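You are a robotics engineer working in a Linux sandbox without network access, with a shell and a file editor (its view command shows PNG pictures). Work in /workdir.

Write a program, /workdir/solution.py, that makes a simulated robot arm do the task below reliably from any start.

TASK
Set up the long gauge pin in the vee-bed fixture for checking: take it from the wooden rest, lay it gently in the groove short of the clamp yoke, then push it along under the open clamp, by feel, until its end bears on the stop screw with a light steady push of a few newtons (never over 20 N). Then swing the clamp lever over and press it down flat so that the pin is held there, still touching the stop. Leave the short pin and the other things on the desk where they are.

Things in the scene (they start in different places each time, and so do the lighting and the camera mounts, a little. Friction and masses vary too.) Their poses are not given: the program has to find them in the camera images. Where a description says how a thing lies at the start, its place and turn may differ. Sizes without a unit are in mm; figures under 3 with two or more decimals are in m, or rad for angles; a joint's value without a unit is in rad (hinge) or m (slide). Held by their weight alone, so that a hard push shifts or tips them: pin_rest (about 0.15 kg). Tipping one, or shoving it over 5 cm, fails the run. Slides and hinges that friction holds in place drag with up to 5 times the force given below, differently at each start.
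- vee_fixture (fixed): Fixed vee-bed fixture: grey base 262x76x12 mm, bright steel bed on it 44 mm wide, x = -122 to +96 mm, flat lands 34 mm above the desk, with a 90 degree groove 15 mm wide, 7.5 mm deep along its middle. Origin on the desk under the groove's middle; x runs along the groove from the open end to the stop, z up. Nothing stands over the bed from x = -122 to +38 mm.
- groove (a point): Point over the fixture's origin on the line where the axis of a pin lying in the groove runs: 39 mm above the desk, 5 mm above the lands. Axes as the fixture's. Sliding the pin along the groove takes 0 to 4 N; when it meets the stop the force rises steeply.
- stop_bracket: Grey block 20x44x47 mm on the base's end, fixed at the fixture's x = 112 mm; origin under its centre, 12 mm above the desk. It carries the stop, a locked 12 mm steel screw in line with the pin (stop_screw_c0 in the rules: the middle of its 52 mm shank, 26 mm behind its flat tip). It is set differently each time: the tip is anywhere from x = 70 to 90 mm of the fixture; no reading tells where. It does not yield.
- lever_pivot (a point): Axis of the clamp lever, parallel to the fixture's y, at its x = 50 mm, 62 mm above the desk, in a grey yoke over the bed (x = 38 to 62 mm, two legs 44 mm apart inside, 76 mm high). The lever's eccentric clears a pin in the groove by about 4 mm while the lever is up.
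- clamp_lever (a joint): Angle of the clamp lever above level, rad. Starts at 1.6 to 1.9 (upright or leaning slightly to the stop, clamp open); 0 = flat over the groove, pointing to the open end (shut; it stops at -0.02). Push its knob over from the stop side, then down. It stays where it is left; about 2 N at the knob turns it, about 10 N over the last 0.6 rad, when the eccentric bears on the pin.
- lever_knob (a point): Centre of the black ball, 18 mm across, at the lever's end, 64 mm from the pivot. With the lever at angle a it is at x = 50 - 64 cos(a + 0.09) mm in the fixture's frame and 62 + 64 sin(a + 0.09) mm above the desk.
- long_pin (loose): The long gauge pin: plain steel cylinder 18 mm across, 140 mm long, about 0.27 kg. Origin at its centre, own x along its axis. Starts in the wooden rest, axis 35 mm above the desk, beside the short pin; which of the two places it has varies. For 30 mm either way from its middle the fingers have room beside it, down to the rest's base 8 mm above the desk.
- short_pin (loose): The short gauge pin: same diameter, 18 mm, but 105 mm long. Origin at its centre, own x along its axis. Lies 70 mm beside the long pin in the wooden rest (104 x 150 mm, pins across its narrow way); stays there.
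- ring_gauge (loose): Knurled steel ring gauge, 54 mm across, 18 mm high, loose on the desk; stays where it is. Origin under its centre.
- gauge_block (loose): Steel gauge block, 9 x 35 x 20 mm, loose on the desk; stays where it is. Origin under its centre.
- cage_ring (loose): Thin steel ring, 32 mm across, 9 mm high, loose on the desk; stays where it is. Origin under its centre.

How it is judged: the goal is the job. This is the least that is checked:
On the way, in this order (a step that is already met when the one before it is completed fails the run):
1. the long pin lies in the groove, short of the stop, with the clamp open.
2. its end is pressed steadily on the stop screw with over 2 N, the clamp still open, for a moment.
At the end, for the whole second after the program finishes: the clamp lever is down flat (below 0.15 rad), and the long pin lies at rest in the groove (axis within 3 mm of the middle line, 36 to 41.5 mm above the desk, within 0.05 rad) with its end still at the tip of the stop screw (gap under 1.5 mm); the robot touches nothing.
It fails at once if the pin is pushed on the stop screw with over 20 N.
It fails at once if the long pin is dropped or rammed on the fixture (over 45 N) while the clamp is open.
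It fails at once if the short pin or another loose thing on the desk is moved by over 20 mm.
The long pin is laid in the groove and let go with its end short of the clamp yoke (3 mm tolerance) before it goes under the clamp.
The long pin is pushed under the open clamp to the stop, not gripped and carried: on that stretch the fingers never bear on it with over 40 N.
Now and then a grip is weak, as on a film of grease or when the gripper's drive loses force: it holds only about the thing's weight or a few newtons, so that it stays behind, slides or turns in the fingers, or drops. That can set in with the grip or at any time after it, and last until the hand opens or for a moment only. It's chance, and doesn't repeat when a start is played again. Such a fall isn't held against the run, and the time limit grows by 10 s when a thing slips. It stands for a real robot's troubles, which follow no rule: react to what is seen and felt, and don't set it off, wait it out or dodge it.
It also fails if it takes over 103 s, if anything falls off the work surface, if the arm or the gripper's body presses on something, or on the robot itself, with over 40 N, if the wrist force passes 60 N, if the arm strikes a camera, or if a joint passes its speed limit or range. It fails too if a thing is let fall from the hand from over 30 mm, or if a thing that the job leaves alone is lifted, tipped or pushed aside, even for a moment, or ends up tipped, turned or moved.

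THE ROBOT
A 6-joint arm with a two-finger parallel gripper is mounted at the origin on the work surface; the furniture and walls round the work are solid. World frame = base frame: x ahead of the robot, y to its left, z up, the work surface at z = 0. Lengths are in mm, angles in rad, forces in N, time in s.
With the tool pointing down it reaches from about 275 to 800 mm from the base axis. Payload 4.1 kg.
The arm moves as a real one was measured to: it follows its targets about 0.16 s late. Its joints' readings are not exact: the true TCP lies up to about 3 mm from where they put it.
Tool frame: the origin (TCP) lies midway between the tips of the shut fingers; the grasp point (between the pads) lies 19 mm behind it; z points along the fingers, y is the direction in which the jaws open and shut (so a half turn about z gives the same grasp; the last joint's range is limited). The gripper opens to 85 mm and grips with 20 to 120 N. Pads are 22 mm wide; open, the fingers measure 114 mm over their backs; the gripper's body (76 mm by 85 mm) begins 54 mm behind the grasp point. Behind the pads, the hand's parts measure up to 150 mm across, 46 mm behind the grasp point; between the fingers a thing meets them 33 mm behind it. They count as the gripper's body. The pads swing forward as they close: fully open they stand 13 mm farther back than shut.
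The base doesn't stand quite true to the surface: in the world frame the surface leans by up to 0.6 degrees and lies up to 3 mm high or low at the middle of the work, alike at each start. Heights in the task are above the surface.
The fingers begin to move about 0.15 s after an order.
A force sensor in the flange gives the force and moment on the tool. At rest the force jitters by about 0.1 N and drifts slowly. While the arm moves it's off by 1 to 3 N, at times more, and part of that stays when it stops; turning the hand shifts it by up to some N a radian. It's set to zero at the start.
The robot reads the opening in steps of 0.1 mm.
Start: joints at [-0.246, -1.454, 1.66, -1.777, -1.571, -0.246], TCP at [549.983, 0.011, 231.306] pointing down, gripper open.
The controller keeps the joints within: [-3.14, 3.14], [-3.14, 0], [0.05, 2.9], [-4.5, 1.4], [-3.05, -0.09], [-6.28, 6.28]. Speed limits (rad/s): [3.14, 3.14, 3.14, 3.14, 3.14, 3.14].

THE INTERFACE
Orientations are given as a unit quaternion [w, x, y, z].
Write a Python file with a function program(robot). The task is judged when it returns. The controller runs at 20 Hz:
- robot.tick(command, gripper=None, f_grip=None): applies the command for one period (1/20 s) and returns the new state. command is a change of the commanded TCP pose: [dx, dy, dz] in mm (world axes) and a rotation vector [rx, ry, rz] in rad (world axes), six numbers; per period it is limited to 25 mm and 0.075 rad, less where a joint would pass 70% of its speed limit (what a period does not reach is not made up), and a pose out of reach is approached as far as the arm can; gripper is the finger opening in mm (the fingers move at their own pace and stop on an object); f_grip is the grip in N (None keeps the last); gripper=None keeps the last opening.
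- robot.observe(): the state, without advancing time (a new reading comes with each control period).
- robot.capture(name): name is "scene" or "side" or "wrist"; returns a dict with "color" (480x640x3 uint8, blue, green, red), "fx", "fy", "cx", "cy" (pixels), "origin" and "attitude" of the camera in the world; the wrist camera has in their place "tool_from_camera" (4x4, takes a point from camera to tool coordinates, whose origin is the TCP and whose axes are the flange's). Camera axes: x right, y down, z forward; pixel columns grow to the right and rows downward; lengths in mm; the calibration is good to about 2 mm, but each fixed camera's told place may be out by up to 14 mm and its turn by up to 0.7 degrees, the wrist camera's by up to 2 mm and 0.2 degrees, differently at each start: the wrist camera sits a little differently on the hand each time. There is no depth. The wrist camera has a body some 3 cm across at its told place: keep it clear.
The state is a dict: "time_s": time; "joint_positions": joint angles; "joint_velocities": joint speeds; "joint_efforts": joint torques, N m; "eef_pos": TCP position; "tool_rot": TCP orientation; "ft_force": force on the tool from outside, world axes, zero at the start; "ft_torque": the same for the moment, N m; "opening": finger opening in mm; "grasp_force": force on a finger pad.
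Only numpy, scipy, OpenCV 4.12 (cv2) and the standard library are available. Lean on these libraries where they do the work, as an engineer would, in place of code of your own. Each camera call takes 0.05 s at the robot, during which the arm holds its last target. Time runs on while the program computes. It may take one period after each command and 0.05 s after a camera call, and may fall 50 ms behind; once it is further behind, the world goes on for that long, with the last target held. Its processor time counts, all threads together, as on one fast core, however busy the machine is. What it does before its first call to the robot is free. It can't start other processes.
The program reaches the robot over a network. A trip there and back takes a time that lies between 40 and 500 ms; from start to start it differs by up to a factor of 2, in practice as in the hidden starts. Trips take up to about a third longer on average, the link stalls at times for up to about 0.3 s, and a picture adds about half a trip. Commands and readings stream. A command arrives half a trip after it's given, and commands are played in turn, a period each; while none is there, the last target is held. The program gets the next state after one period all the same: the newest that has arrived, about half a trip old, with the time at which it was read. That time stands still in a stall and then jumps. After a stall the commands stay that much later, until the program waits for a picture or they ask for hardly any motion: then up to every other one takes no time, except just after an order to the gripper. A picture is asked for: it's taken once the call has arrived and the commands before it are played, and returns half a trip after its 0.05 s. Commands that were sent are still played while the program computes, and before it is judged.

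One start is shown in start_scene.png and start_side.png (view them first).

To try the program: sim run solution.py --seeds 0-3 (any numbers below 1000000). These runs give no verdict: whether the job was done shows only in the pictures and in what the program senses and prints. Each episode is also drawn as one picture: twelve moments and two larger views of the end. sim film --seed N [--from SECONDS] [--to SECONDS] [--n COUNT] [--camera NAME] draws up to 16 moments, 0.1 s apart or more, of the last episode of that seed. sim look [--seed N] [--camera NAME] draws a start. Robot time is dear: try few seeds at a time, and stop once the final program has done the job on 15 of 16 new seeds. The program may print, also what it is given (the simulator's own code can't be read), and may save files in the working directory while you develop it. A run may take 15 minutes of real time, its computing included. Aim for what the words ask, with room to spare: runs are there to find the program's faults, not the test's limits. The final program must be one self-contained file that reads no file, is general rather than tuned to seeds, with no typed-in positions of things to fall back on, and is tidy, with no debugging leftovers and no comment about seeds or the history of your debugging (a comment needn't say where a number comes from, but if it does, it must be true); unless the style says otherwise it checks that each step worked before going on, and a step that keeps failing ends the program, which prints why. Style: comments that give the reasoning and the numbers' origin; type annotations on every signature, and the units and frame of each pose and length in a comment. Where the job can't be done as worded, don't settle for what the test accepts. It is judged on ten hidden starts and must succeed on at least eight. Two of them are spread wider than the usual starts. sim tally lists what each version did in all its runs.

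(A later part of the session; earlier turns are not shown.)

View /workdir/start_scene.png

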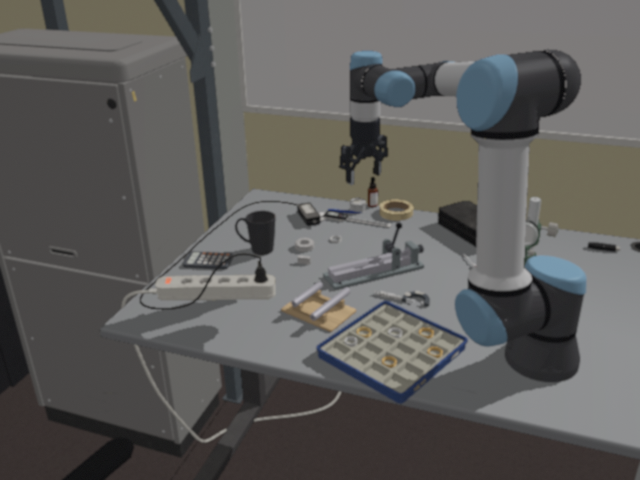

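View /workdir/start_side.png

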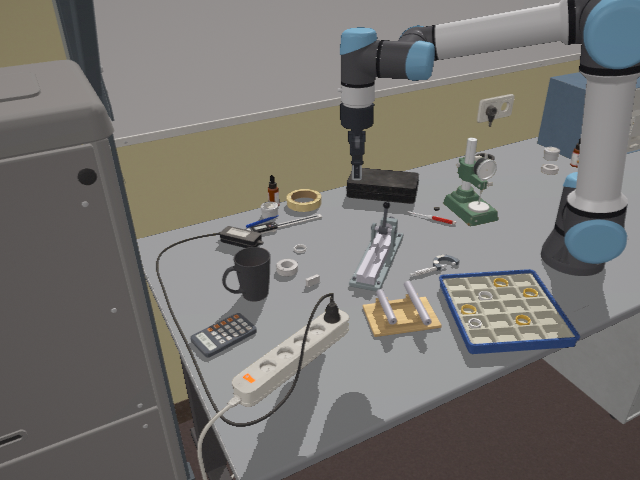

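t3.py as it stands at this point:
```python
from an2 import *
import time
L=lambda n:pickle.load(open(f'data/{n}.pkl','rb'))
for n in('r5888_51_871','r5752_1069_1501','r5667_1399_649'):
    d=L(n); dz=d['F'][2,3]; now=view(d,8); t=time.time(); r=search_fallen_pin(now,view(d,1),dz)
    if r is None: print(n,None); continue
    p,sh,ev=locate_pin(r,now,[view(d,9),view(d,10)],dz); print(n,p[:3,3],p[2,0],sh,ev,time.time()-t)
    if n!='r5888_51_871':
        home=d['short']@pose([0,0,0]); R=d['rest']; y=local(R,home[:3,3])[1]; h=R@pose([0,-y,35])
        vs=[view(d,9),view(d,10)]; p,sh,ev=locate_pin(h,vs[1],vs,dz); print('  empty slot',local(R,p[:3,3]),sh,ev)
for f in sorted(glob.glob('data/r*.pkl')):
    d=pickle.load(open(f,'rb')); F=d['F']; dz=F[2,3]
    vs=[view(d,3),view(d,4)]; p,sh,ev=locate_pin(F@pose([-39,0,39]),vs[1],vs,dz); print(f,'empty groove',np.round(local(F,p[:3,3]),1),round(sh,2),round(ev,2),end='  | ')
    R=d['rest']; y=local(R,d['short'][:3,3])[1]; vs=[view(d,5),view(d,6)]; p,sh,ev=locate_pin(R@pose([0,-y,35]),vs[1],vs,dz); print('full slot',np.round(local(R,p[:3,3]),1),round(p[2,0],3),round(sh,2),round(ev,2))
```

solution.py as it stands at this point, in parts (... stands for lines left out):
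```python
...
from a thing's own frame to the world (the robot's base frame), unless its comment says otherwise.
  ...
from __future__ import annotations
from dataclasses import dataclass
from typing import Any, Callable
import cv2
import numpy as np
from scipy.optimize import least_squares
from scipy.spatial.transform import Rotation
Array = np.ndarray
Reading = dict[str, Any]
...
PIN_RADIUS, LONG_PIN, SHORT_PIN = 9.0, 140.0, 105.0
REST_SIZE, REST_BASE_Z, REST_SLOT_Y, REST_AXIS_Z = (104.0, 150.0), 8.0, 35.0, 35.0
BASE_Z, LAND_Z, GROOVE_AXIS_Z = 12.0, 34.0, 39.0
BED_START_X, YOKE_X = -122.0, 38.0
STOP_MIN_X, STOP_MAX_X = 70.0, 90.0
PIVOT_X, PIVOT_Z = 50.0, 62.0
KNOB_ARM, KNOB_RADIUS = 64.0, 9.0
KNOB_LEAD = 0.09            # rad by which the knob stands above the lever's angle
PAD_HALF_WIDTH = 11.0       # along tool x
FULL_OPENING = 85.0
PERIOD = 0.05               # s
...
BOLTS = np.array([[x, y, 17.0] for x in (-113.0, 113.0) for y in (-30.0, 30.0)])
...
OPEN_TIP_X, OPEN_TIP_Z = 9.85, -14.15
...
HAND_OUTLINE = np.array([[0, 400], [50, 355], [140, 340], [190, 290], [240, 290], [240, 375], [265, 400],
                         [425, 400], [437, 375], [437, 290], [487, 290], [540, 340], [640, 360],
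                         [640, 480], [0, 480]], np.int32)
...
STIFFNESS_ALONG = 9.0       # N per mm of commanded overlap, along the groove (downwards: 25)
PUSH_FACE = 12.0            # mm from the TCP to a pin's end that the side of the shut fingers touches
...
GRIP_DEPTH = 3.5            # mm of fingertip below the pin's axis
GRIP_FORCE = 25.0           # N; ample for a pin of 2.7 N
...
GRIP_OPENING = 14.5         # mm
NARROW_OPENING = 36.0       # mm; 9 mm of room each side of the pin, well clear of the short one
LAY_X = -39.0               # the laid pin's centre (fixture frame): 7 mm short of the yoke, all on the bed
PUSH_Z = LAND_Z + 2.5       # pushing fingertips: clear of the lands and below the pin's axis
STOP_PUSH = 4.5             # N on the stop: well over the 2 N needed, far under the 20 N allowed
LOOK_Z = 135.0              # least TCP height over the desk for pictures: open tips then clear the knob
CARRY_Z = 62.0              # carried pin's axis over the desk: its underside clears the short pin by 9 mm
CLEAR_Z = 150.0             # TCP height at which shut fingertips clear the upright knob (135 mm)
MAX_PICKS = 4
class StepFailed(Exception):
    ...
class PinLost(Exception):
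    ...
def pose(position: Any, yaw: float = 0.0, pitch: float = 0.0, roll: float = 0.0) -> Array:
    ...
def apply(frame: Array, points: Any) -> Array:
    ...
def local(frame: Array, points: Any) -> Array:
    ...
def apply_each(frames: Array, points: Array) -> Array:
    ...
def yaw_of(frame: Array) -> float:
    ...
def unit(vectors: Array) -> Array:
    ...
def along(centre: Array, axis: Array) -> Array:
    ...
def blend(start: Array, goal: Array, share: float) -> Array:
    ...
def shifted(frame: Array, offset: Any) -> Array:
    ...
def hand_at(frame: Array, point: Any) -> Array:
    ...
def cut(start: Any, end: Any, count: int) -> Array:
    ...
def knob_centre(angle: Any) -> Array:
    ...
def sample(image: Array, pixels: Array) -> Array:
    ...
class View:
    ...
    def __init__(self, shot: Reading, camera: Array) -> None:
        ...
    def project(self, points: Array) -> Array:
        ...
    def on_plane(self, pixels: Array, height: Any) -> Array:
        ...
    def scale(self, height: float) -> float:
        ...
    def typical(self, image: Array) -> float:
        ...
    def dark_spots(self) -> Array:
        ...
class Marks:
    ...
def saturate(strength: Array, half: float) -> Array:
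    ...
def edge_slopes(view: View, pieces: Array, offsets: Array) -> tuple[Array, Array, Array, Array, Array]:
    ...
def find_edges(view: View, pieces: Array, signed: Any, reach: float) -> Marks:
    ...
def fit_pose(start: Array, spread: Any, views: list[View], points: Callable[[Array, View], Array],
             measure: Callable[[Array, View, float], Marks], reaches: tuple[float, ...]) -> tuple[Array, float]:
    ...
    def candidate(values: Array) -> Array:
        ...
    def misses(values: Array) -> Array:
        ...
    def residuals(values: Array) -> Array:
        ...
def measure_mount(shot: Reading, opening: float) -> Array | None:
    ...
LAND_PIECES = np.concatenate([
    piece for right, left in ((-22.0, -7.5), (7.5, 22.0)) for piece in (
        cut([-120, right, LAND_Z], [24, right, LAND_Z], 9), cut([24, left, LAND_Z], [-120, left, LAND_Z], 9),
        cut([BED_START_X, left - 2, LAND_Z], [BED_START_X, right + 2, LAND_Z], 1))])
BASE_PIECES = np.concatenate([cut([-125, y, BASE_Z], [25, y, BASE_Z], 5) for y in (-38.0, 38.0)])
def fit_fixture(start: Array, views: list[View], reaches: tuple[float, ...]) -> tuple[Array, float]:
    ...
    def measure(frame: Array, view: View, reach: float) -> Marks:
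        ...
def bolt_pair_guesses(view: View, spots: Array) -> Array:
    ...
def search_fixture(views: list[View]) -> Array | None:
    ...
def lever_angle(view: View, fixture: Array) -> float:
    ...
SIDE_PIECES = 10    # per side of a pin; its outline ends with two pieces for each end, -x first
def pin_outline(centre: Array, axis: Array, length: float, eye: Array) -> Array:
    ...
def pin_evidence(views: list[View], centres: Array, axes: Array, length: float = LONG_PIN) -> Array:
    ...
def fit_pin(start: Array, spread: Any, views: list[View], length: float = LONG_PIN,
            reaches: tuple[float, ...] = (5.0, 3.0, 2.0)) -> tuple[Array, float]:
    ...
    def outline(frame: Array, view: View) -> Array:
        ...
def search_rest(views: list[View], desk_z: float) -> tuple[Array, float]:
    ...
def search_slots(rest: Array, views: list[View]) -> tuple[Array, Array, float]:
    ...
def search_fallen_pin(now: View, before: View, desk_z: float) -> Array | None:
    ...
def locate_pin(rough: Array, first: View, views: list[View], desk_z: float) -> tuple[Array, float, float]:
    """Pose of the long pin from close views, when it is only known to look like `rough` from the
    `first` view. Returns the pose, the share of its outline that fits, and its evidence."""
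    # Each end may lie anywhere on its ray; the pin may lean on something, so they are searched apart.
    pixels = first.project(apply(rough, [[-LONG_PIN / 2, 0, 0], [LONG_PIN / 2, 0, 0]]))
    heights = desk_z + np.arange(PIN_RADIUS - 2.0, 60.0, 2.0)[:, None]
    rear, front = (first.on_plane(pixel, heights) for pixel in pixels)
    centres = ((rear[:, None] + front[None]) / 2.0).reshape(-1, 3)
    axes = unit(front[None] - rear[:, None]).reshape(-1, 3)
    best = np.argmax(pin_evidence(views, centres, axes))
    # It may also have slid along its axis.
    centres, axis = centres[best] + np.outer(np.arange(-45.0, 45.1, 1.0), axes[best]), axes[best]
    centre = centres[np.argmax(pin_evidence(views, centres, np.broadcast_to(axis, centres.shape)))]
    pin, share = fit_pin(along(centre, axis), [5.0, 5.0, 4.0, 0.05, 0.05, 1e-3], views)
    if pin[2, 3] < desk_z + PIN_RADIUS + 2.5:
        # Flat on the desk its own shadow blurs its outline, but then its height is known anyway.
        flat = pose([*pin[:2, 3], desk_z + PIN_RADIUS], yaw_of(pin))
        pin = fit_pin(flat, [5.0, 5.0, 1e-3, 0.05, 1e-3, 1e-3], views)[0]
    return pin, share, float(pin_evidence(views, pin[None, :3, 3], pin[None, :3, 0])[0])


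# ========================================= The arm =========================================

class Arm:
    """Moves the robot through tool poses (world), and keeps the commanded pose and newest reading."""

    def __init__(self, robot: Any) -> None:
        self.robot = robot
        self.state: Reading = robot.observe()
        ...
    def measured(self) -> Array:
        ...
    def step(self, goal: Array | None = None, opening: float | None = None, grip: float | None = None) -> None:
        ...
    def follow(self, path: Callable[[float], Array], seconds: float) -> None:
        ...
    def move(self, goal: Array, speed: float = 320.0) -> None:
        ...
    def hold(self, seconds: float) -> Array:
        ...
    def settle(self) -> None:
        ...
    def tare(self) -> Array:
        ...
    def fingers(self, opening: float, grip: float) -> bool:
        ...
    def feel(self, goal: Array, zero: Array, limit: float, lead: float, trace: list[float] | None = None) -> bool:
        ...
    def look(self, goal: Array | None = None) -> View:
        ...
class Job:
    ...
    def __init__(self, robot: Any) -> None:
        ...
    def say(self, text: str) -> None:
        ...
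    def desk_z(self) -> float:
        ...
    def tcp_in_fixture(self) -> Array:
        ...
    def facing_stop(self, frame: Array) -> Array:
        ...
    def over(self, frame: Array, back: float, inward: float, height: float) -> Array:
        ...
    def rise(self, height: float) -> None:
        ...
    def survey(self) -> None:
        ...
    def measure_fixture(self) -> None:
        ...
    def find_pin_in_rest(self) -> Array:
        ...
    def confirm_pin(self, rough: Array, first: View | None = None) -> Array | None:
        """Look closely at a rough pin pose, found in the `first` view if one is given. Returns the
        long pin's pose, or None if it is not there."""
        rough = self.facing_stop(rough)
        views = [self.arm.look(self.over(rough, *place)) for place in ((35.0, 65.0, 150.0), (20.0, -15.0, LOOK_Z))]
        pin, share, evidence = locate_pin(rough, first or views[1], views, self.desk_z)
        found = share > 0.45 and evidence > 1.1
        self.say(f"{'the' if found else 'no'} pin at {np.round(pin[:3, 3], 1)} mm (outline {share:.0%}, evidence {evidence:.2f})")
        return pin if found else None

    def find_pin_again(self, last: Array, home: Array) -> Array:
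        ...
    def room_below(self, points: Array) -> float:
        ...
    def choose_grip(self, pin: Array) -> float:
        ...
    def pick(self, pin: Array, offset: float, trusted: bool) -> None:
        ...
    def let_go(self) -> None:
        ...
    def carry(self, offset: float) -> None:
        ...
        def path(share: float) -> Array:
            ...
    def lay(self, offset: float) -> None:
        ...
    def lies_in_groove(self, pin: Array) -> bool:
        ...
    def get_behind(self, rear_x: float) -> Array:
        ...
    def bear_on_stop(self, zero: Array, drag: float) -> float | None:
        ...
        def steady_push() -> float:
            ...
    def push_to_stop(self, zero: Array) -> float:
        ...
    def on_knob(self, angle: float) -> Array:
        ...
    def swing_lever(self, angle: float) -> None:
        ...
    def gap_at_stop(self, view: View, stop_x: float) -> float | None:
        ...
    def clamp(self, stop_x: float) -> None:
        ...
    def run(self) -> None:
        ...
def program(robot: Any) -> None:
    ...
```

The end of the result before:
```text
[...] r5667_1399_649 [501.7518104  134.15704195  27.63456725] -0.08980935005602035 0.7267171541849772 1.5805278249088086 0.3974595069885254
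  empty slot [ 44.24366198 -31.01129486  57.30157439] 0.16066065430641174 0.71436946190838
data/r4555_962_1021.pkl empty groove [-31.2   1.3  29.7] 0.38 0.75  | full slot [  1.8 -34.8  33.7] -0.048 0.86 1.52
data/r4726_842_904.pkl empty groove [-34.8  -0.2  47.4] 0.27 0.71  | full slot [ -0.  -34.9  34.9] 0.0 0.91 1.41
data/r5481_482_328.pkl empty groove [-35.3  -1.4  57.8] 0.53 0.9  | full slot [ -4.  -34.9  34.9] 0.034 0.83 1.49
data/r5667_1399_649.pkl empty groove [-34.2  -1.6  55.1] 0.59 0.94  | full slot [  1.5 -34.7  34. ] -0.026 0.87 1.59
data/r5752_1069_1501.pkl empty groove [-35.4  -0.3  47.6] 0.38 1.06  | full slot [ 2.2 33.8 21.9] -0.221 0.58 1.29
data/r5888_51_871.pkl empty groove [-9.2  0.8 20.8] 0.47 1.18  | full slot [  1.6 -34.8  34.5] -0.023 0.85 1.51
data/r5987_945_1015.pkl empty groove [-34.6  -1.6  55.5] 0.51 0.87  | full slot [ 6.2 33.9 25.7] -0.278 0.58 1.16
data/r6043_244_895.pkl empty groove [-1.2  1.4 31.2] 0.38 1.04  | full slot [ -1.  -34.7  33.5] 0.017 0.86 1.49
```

```bash
cd /workdir; cat ed.py - > ed2.py <<'E'
between("    # Each end may lie anywhere on its ray","# ========================================= The arm",'''    # Each end may lie anywhere on its ray; the pin may lean on something, so they are searched apart.
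    pixels = first.project(apply(rough, [[-LONG_PIN / 2, 0, 0], [LONG_PIN / 2, 0, 0]]))
    heights = desk_z + np.arange(PIN_RADIUS - 2.0, 48.0, 2.0)[:, None]
    rear, front = (first.on_plane(pixel, heights) for pixel in pixels)
    centres = ((rear[:, None] + front[None]) / 2.0).reshape(-1, 3)
    axes = unit(front[None] - rear[:, None]).reshape(-1, 3)
    evidence = pin_evidence(views, centres, axes)
    fits = []
    # Most places leave it level, and shadows can feign a slope, so a sloping pin must fit clearly better.
    for allowed, slope_spread, handicap in ((np.abs(axes[:, 2]) < 1e-3, 0.007, 0.0), (True, 0.05, 0.1)):
        best = np.argmax(evidence * allowed)
        # It may also have slid along its axis.
        slides, axis = centres[best] + np.outer(np.arange(-45.0, 45.1, 1.5), axes[best]), axes[best]
        centre = slides[np.argmax(pin_evidence(views, slides, np.broadcast_to(axis, slides.shape)))]
        pin, share = fit_pin(along(centre, axis), [5.0, 5.0, 4.0, 0.05, slope_spread, 1e-3], views)
        fits.append((share - handicap, share, pin))
    _, share, pin = max(fits, key=lambda fit: fit[0])
    strength = float(pin_evidence(views, pin[None, :3, 3], pin[None, :3, 0])[0])
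    if pin[2, 3] < desk_z + PIN_RADIUS + 2.5:
        # Flat on the desk its own shadow blurs its outline, but then its height is known anyway.
        flat = pose([*pin[:2, 3], desk_z + PIN_RADIUS], yaw_of(pin))
        pin = fit_pin(flat, [5.0, 5.0, 1e-3, 0.05, 1e-3, 1e-3], views)[0]
    return pin, share, strength


''')
open('solution.py','w').write(s)
E
python3 ed2.py; python3 t3.py
```

```text
r5888_51_871 None
r5752_1069_1501 [540.92918846  96.28864884  13.54451142] -1.958325793287232e-05 0.6463996171951294 1.3942076834369868 0.5390381813049316
  empty slot [36.75301844 35.52788062 41.34857847] 0.21399007240931192 0.4713381570906255
r5667_1399_649 [502.31912296 134.42882627  30.85599368] 0.004542953776034297 0.7249119281768799 1.5898203711051542 0.5016815662384033
  empty slot [ 37.66550772 -34.1640075   50.14779842] 0.24183871348698935 0.5941162353260239
data/r4555_962_1021.pkl empty groove [-30.3   0.8  20.5] 0.47 0.62  | full slot [  1.5 -34.7  34.9] -0.003 0.9 1.52
data/r4726_842_904.pkl empty groove [-33.4   0.8  21.1] 0.44 1.0  | full slot [  0.  -34.9  34.7] -0.003 0.87 1.41
data/r5481_482_328.pkl empty groove [-0.1 -1.3 55.6] 0.45 0.72  | full slot [ -4.  -34.9  34.8] 0.033 0.83 1.49
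data/r5667_1399_649.pkl empty groove [-22.3   0.8  20.8] 0.45 0.79  | full slot [  1.3 -34.7  34.3] -0.003 0.91 1.6
data/r5752_1069_1501.pkl empty groove [ 4.7 -1.5 33.6] 0.43 0.85  | full slot [ 9.  32.9 14.8] -0.001 0.52 1.42
data/r5888_51_871.pkl empty groove [-6.7  0.4 27.6] 0.42 1.09  | full slot [  1.5 -34.8  34.9] -0.002 0.87 1.5
data/r5987_945_1015.pkl empty groove [-0.8 -0.2 46.3] 0.35 0.87  | full slot [ 5.1 32.7 14.8] 0.003 0.58 0.99
data/r6043_244_895.pkl empty groove [ 1.1  1.  28.4] 0.31 1.0  | full slot [ -1.  -34.7  33.2] 0.002 0.8 1.49
```

```bash
cd /workdir; cat ed.py - > ed2.py <<'E'
between("    # Each end may lie anywhere on its ray","    if pin[2, 3] < desk_z + PIN_RADIUS + 2.5",'''    def best_of(centres: Array, axes: Array) -> Array:
        centres, axes = (each.reshape(-1, 3) for each in np.broadcast_arrays(centres, axes))
        best = np.argmax(pin_evidence(views, centres, axes))
        return along(centres[best], axes[best])

    # Each end may lie anywhere on its ray, and the pin may have slid along its axis.
    pixels = first.project(apply(rough, [[-LONG_PIN / 2, 0, 0], [LONG_PIN / 2, 0, 0]]))
    heights = desk_z + np.arange(PIN_RADIUS - 2.0, 48.0, 2.0)[:, None]
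    rear, front = (first.on_plane(pixel, heights) for pixel in pixels)
    slides = np.arange(-45.0, 45.1, 1.5)[:, None, None]
    level = best_of((rear + front) / 2.0 + slides * unit(front - rear), unit(front - rear))
    sloping = best_of((rear[:, None] + front) / 2.0, unit(front - rear[:, None]))
    sloping = best_of(sloping[:3, 3] + slides * sloping[:3, 0], sloping[:3, 0])
    as_given = best_of(rough[:3, 3] + slides * rough[:3, 0], rough[:3, 0])
    fits = []
    # Most places leave it level, and shadows can feign a slope, so a sloping pin must fit clearly better.
    for start, slope_spread, handicap in ((as_given, 0.007, 0.0), (level, 0.007, 0.0), (sloping, 0.05, 0.1)):
        pin, share = fit_pin(start, [5.0, 5.0, 4.0, 0.05, slope_spread, 1e-3], views)
        fits.append((share - handicap, share, pin))
    _, share, pin = max(fits, key=lambda fit: fit[0])
    strength = float(pin_evidence(views, pin[None, :3, 3], pin[None, :3, 0])[0])
''')
rep('''        found = share > 0.45 and evidence > 1.1
''','''        # An empty groove or slot reaches about 50% and 1.0; a pin gives over 60% and 1.3.
        found = share > 0.5 and evidence > 1.15
''')
open('solution.py','w').write(s)
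E
python3 ed2.py; python3 t3.py; (cat solution.py devtail.py drop.py; echo "SHARES=[0.6,0.85,0.45]") > dev.py; sim run dev.py --seeds 9-12
```

```text
r5888_51_871 None
r5752_1069_1501 [540.92918846  96.28864884  13.54451142] -1.958325793287232e-05 0.6463996171951294 1.3942076834369868 0.515861988067627
  empty slot [34.67354881 34.10571676 30.70403955] 0.17518762747446695 0.7176068964223256
r5667_1399_649 [502.31912296 134.42882627  30.85599368] 0.004542953776034297 0.7249119281768799 1.5898203711051542 0.7562892436981201
  empty slot [ 23.7265209  -41.82408151   9.00000097] 0.22802654902140299 0.6056224928380911
data/r4555_962_1021.pkl empty groove [-32.4   0.8  20.6] 0.45 0.64  | full slot [  1.4 -34.7  34.9] -0.002 0.92 1.52
data/r4726_842_904.pkl empty groove [-33.4   0.8  21.1] 0.44 1.0  | full slot [  0.  -34.9  34.7] -0.003 0.87 1.41
data/r5481_482_328.pkl empty groove [-2.   1.7 34.5] 0.47 0.8  | full slot [ -3.8 -34.9  34.3] 0.004 0.83 1.5
data/r5667_1399_649.pkl empty groove [ 7.2  1.6 35. ] 0.47 1.1  | full slot [  1.3 -34.7  34.3] -0.003 0.91 1.6
data/r5752_1069_1501.pkl empty groove [ 5.1  1.6 34.9] 0.51 1.07  | full slot [ 4.2 35.5 35. ] -0.0 0.88 1.55
data/r5888_51_871.pkl empty groove [-3.4  1.6 35.3] 0.51 0.89  | full slot [  1.5 -34.8  34.9] -0.002 0.87 1.5
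data/r5987_945_1015.pkl empty groove [-33.8   1.5  34.4] 0.45 0.61  | full slot [ 6.5 35.3 35.5] 0.001 0.87 1.47
data/r6043_244_895.pkl empty groove [ 5.2  1.6 35.3] 0.42 0.95  | full slot [ -1.  -34.7  33.2] 0.002 0.8 1.49
seed 9: ran (67.82 s, 1.0 s of it while the program computed)
  peaks (forces smoothed over 0.04 s; joint_speed as a share of its limit): {'wrist_N': 10.8, 'joint_speed': 0.42}
  printed:
      7.3 s  fixture at [548.  -47.6   5. ] mm, heading -1.396 rad (support 112)
     12.4 s  long pin at [408.  308.2  39.2] mm (outline 82%, lead 0.99)
     15.8 s  lifted: opening 16.7 mm, grip 27 N
    FORCED DROP 0.85 [-85.  -1.  59.]
     18.6 s  looking for the pin again: it slipped out of the fingers
     26.2 s  the pin at [534.8  24.9  45.1] mm (outline 64%, evidence 1.34)
     31.9 s  lifted: opening 16.6 mm, grip 27 N
     38.0 s  let go of the pin; it touched +1.2 mm from the planned height
     54.7 s  the pin bears on the stop at x = 84.4 mm with 4.8 N (sliding took 0.8 N)
     64.2 s  lever pressed down with 3 N; its stop is felt at -0.03 rad
     66.4 s  the lever is seen at 0.02 rad; the pin's end is within 0.1 mm of where it was felt
     66.4 s  done
    data/r5480_475_1263.pkl
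seed 10: ran (72.83 s, 1.07 s of it while the program computed)
  peaks (forces smoothed over 0.04 s; joint_speed as a share of its limit): {'wrist_N': 12.34, 'joint_speed': 0.42}
  printed:
      8.6 s  fixture at [ 576.4 -126.     4.9] mm, heading -1.802 rad (support 106)
     14.4 s  long pin at [547.6 189.8  39.9] mm (outline 80%, lead 0.87)
     18.1 s  lifted: opening 16.7 mm, grip 27 N
    FORCED DROP 0.6 [-134.  -11.   59.]
     20.2 s  looking for the pin again: it slipped out of the fingers
     29.4 s  the pin at [602.3 -14.3  43.6] mm (outline 64%, evidence 1.34)
     35.5 s  lifted: opening 16.7 mm, grip 27 N
     43.0 s  let go of the pin; it touched -0.3 mm from the planned height
     59.0 s  the pin bears on the stop at x = 75.3 mm with 4.4 N (sliding took 1.0 N)
     69.2 s  lever pressed down with 5 N; its stop is felt at -0.04 rad
     71.5 s  the lever is seen at -0.01 rad; the pin's end is within 0.2 mm of where it was felt
     71.5 s  done
    data/r5764_1259_1342.pkl
seed 11: ran (76.53 s, 1.01 s of it while the program computed)
  peaks (forces smoothed over 0.04 s; joint_speed as a share of its limit): {'wrist_N': 13.52, 'joint_speed': 0.44}
  printed:
      8.8 s  fixture at [ 594.1 -106.4    5. ] mm, heading -1.883 rad (support 114)
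     15.1 s  long pin at [501.9 240.7  39.8] mm (outline 80%, lead 1.15)
     18.9 s  lifted: opening 16.7 mm, grip 27 N
    FORCED DROP 0.6 [-144.  -26.   59.]
     21.3 s  looking for the pin again: it slipped out of the fingers
     30.4 s  the pin at [635.9  57.5  25.1] mm (outline 72%, evidence 1.41)
     36.8 s  lifted: opening 16.8 mm, grip 27 N
     45.7 s  let go of the pin; it touched -1.6 mm from the planned height
     62.1 s  the pin bears on the stop at x = 75.3 mm with 4.6 N (sliding took 1.2 N)
     72.8 s  lever pressed down with 6 N; its stop is felt at -0.04 rad
     75.1 s  the lever is seen at -0.04 rad; the pin's end is within 0.0 mm of where it was felt
     75.1 s  done
    data/r5941_1064_1411.pkl
seed 12: ran (71.07 s, 0.74 s of it while the program computed)
  peaks (forces smoothed over 0.04 s; joint_speed as a share of its limit): {'wrist_N': 12.18, 'joint_speed': 0.36}
  printed:
      8.3 s  fixture at [488.3 -97.7   4.5] mm, heading -1.785 rad (support 113)
     13.5 s  long pin at [622.3 107.2  39.9] mm (outline 83%, lead 1.46)
     17.1 s  lifted: opening 16.7 mm, grip 27 N
    FORCED DROP 0.85 [-66.   1.  59.]
     19.1 s  looking for the pin again: it slipped out of the fingers
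     23.1 s  the pin at [500.6 -41.8  43.4] mm (outline 92%, evidence 1.54)
     29.5 s  lifted: opening 16.7 mm, grip 26 N
     39.5 s  let go of the pin; it touched -0.1 mm from the planned height
     57.5 s  the pin bears on the stop at x = 82.2 mm with 5.1 N (sliding took 1.1 N)
     67.4 s  lever pressed down with 5 N; its stop is felt at -0.04 rad
     69.7 s  the lever is seen at 0.00 rad; the pin's end is within 0.1 mm of where it was felt
     69.7 s  done
    data/r4883_977_1322.pkl
seed 9 drawn, picture: /workdir/pics/film_16_9.png
seed 10 drawn, picture: /workdir/pics/film_16_10.png
seed 11 drawn, picture: /workdir/pics/film_16_11.png
seed 12 drawn, picture: /workdir/pics/film_16_12.png
4 run
```

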